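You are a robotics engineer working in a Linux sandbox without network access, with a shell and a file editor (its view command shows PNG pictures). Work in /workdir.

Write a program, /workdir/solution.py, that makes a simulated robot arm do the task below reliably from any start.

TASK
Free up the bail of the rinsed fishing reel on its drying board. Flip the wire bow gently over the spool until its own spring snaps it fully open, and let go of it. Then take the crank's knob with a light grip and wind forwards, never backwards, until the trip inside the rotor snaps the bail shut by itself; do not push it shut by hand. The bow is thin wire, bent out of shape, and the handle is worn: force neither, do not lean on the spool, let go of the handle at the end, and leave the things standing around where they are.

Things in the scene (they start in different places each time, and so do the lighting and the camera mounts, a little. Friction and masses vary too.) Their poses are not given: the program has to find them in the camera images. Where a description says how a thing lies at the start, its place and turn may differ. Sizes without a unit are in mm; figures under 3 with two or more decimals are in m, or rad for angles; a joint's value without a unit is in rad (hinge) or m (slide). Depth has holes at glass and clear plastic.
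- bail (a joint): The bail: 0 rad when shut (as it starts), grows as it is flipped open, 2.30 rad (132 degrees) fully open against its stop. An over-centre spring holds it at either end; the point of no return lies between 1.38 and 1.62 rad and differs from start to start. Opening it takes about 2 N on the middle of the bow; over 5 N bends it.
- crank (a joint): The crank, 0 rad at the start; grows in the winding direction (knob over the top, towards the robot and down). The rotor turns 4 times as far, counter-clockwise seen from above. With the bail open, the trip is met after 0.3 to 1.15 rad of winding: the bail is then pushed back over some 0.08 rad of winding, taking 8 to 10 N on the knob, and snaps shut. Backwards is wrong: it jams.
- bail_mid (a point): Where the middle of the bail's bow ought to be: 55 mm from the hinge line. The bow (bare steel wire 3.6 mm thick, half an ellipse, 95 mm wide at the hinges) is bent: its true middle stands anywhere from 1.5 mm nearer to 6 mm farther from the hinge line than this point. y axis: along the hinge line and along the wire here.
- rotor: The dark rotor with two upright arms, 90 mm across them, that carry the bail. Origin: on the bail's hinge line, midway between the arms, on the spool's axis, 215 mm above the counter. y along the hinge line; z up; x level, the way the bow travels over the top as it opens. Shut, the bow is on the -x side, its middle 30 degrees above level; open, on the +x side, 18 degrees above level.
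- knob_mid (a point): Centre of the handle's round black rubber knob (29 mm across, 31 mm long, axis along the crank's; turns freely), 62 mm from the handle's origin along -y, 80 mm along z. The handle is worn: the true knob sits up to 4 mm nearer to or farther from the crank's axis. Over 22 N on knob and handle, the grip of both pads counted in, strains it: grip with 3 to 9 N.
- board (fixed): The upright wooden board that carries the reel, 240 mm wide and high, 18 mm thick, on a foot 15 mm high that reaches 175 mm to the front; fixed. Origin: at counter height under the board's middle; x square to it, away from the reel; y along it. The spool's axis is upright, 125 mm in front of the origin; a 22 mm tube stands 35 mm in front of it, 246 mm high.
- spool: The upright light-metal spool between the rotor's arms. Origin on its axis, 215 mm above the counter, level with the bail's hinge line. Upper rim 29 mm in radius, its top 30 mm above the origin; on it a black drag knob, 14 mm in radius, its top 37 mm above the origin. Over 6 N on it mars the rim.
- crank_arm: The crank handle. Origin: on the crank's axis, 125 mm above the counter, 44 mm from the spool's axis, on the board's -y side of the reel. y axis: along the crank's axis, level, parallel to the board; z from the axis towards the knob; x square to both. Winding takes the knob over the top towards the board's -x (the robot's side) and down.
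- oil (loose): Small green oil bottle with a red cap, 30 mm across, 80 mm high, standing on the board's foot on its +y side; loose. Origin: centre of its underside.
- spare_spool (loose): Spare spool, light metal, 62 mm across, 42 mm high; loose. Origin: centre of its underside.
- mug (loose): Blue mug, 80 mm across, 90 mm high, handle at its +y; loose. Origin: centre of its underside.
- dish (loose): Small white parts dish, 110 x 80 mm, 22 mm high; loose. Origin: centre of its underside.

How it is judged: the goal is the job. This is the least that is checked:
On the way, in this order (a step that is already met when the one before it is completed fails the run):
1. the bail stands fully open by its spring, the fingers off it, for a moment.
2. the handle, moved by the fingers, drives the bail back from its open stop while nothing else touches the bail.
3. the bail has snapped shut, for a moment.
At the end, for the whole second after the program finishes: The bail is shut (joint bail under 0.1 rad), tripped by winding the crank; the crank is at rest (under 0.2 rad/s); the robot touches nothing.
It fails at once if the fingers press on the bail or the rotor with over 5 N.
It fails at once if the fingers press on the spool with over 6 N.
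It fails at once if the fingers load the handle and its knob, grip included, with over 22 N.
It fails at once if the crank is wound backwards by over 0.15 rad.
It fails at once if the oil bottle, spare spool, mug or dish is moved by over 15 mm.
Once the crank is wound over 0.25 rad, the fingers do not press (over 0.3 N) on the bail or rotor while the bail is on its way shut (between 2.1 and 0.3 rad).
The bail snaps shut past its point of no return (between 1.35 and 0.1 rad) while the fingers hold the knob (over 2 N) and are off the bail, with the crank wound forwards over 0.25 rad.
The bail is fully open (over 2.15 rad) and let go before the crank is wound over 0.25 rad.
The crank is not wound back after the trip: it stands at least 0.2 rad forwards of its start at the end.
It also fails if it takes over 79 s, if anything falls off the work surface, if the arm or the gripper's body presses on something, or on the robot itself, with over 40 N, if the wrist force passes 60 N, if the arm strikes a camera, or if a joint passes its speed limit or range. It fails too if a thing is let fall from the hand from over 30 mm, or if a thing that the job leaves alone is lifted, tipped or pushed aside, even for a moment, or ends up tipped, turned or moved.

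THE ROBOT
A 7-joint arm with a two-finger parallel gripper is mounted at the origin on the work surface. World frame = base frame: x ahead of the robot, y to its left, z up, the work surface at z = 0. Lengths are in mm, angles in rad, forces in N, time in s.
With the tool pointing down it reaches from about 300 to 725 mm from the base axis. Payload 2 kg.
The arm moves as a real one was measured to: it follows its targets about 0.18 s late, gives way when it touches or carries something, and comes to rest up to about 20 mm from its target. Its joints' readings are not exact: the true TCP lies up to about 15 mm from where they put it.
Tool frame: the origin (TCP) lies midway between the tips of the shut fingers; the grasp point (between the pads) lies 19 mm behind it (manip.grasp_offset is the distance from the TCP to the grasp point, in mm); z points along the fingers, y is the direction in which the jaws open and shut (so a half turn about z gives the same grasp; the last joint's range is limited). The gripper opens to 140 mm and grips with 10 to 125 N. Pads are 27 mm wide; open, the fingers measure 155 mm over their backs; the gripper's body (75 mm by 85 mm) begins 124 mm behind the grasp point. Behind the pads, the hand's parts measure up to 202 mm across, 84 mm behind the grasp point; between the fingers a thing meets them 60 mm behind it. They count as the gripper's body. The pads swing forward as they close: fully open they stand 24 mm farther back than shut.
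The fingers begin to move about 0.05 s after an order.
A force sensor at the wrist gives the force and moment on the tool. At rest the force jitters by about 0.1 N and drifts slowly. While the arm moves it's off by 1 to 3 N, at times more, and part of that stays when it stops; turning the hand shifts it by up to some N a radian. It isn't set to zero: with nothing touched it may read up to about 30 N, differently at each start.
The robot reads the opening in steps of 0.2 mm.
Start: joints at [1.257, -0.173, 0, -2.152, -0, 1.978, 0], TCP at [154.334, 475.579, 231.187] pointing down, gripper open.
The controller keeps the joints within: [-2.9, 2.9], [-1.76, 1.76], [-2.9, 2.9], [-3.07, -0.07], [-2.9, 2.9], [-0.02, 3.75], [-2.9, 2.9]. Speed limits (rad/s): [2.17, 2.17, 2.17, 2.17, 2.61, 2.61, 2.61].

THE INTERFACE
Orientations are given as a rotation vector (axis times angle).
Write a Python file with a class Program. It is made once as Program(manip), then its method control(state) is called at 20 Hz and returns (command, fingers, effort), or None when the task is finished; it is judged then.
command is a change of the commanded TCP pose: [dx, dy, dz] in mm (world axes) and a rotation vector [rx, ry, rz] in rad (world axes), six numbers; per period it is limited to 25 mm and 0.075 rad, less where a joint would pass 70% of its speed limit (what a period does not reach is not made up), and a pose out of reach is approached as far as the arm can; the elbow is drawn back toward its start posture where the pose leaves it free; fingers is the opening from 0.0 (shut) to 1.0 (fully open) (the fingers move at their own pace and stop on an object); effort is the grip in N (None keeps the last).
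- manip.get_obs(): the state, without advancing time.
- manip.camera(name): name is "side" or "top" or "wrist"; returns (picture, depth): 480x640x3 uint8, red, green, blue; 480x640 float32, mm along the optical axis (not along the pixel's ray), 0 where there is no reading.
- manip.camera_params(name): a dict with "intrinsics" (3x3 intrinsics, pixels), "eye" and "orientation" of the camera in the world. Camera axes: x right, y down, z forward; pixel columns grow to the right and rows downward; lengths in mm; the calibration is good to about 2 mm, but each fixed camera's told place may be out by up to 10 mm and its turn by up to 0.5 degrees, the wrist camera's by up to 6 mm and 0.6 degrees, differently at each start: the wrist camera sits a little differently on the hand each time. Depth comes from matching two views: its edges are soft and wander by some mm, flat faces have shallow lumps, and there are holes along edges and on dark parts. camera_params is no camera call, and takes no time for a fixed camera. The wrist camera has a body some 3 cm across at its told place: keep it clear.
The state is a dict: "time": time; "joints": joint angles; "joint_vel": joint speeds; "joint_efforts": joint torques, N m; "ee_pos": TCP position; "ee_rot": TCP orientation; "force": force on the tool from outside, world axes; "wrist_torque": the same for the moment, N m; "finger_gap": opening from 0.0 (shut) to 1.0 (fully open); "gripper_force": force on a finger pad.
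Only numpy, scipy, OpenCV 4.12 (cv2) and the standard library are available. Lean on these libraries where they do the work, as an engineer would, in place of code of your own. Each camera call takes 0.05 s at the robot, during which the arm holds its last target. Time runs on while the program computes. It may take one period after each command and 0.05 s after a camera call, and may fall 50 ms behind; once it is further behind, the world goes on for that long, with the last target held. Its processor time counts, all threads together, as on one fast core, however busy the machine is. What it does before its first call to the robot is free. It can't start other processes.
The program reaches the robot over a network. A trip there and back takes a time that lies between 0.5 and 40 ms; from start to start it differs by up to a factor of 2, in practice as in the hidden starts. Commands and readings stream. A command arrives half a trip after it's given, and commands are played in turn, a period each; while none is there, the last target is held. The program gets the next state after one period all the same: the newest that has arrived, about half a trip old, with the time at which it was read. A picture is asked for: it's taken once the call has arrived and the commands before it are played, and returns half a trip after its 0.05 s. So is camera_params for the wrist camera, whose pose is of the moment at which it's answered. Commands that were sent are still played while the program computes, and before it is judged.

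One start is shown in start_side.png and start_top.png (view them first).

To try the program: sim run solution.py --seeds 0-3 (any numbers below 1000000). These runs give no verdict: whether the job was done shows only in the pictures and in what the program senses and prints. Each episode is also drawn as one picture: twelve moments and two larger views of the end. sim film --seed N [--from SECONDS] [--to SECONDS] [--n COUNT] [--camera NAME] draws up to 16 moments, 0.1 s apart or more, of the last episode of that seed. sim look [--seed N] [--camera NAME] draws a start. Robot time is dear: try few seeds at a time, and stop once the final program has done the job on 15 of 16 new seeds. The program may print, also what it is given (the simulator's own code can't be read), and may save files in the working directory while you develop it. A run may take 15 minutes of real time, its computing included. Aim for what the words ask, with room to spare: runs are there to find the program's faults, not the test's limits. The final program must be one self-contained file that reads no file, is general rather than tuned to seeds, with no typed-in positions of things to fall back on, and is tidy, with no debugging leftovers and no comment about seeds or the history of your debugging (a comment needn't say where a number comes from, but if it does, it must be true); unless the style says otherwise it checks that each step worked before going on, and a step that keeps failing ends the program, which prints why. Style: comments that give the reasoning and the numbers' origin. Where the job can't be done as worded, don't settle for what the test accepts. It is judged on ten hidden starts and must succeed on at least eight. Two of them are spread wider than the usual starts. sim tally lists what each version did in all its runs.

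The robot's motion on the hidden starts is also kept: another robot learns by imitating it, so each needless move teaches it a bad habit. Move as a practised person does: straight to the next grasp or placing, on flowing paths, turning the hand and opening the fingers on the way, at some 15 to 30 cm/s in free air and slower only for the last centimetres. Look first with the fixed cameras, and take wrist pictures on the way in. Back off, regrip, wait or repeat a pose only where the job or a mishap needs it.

View /workdir/start_side.png

View /workdir/start_top.png

```bash
cd /workdir; ls -la; sim --help; sim run --help; sim look --help; sim film --help; python3 -c "import numpy, scipy, cv2; print(numpy.__version__, scipy.__version__, cv2.__version__)"; python3 -c "import matplotlib"; nproc
```

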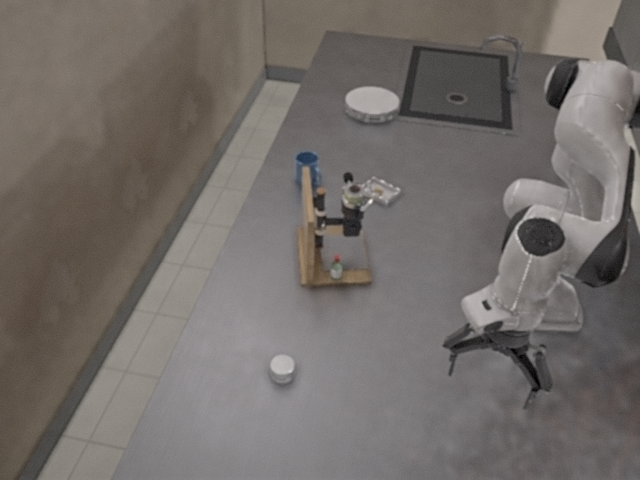

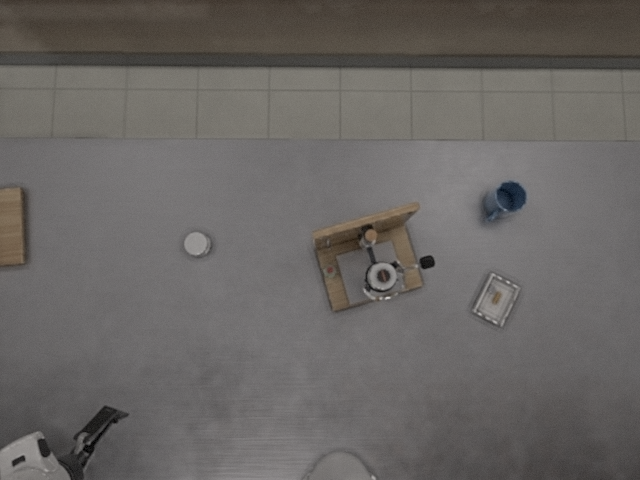

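```text
total 736
drwxr-xr-x  3 agent agent   4096 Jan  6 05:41 .
drwxr-xr-x 23 root  root    4096 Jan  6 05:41 ..
drwxr-xr-x  2 agent agent   4096 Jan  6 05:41 pics
-rw-r--r--  1 agent agent 372639 Jan  1  1970 start_side.png
-rw-r--r--  1 agent agent 364863 Jan  1  1970 start_top.png
usage: sim [-h] {run,look,film,tally} ...

positional arguments:
  {run,look,film,tally}

options:
  -h, --help            show this help message and exit
usage: sim run [-h] [--seeds SEEDS] [--film] program

positional arguments:
  program

options:
  -h, --help     show this help message and exit
  --seeds SEEDS
  --film
usage: sim look [-h] [--seed SEED] [--camera CAMERA]

options:
  -h, --help       show this help message and exit
  --seed SEED
  --camera CAMERA
usage: sim film [-h] [--seed SEED] [--from START] [--to STOP] [--n N]
                [--camera CAMERA]

options:
  -h, --help       show this help message and exit
  --seed SEED
  --from START
  --to STOP
  --n N
  --camera CAMERA
2.3.5 1.16.1 4.12.0
4
Traceback (most recent call last):
  File "<string>", line 1, in <module>
    import matplotlib
ModuleNotFoundError: No module named 'matplotlib'
```

```bash
cd /workdir; mkdir -p dev data; cat > dev/cap.py <<'E'
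import numpy as np, pickle, time, os
class Program:
    def __init__(s, m):
        s.m=m
    def control(s, st):
        d={'st':st,'go':s.m.grasp_offset}
        for n in ('top','side','wrist'):
            d[n]=s.m.camera(n); d[n+'_p']=s.m.camera_params(n)
        print(st, s.m.grasp_offset,[ (n,d[n+'_p']) for n in ('top','side','wrist')], dir(s.m))
        k=len(os.listdir('/workdir/data'))
        pickle.dump(d,open('/workdir/data/cap%d_%d.pkl'%(k,os.getpid()),'wb'))
        return None
E
sim run dev/cap.py --seeds 0-0; ls data pics; sim tally
```

```text
seed 0: ran (1.57 s)
  peaks (forces smoothed over 0.04 s; joint_speed as a share of its limit): {'wrist_N': 0.04, 'joint_speed': 0.0}
  printed:
    {'time': 0.0, 'joints': array([ 1.25699685e+00, -1.66063782e-01, -4.50069270e-06, -2.15101076e+00,
           -9.86555227e-08,  1.97845324e+00,  5.41924176e-06]), 'joint_vel': array([-0.00153081, -0.0008729 , -0.00126672,  0.00019317,  0.00099219,
            0.00313795,  0.0003204 ]), 'joint_efforts': array([-8.27322376e-03, -2.69170587e+01, -1.68555729e-01,  2.44066344e+01,
            6.44316812e-01,  2.67640611e+00, -2.34364758e-02]), 'ee_pos': array([154.21122262, 475.18799393, 227.85904917]), 'ee_rot': array([ 2.53818202,  1.84477587, -0.00824175]), 'force': array([  4.28035032,   8.17027663, -13.6816051 ]), 'wrist_torque': array([ 0.21223427, -0.26421306, -0.09253631]), 'gripper_force': 0.0, 'finger_gap': 0.9997499999999999} 18.8 [('top', {'intrinsics': array([[503.35478203,   0.        , 329.96192576],
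           [  0.        , 503.35478203, 239.91068483],
           [  0.        ,   0.        ,   1.        ]]), 'eye': array([ 456.71875255,   22.97513087, 1293.06424639]), 'orientation': array([-2.15731712,  2.17920772, -0.1167693 ])}), ('side', {'intrinsics': array([[602.12185028,   0.        , 316.13901384],
           [  0.        , 602.12185028, 235.28599792],
           [  0.        ,   0.        ,   1.        ]]), 'eye': array([ 355.27524636, 1188.73787231, 1220.64448067]), 'orientation': array([-0.29254342,  2.79812084, -1.24489471])}), ('wrist', {'intrinsics': array([[522.76586982,   0.        , 317.66528162],
           [  0.        , 522.76586982, 241.13154818],
           [  0.        ,   0.        ,   1.        ]]), 'eye': array([117.77449103, 411.22387591, 453.50516268]), 'orientation': array([0.48319529, 3.05339553, 0.32785823])})] ['IKError', '__class__', '__delattr__', '__dict__', '__dir__', '__doc__', '__eq__', '__format__', '__ge__', '__getattribute__', '__getstate__', '__gt__', '__hash__', '__init__', '__init_subclass__', '__le__', '__lt__', '__module__', '__ne__', '__new__', '__reduce__', '__reduce_ex__', '__repr__', '__setattr__', '__sizeof__', '__str__', '__subclasshook__', '__weakref__', 'camera', 'camera_params', 'get_obs', 'grasp_offset']
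1 run
data:
cap0_864.pkl

pics:
version 1, dev/cap.py: 1 runs, on seeds 0; peak wrist force 0 N, highest fall 0 mm, largest shift of a thing to be left alone 0 mm
The program as it stands hasn't run.
```

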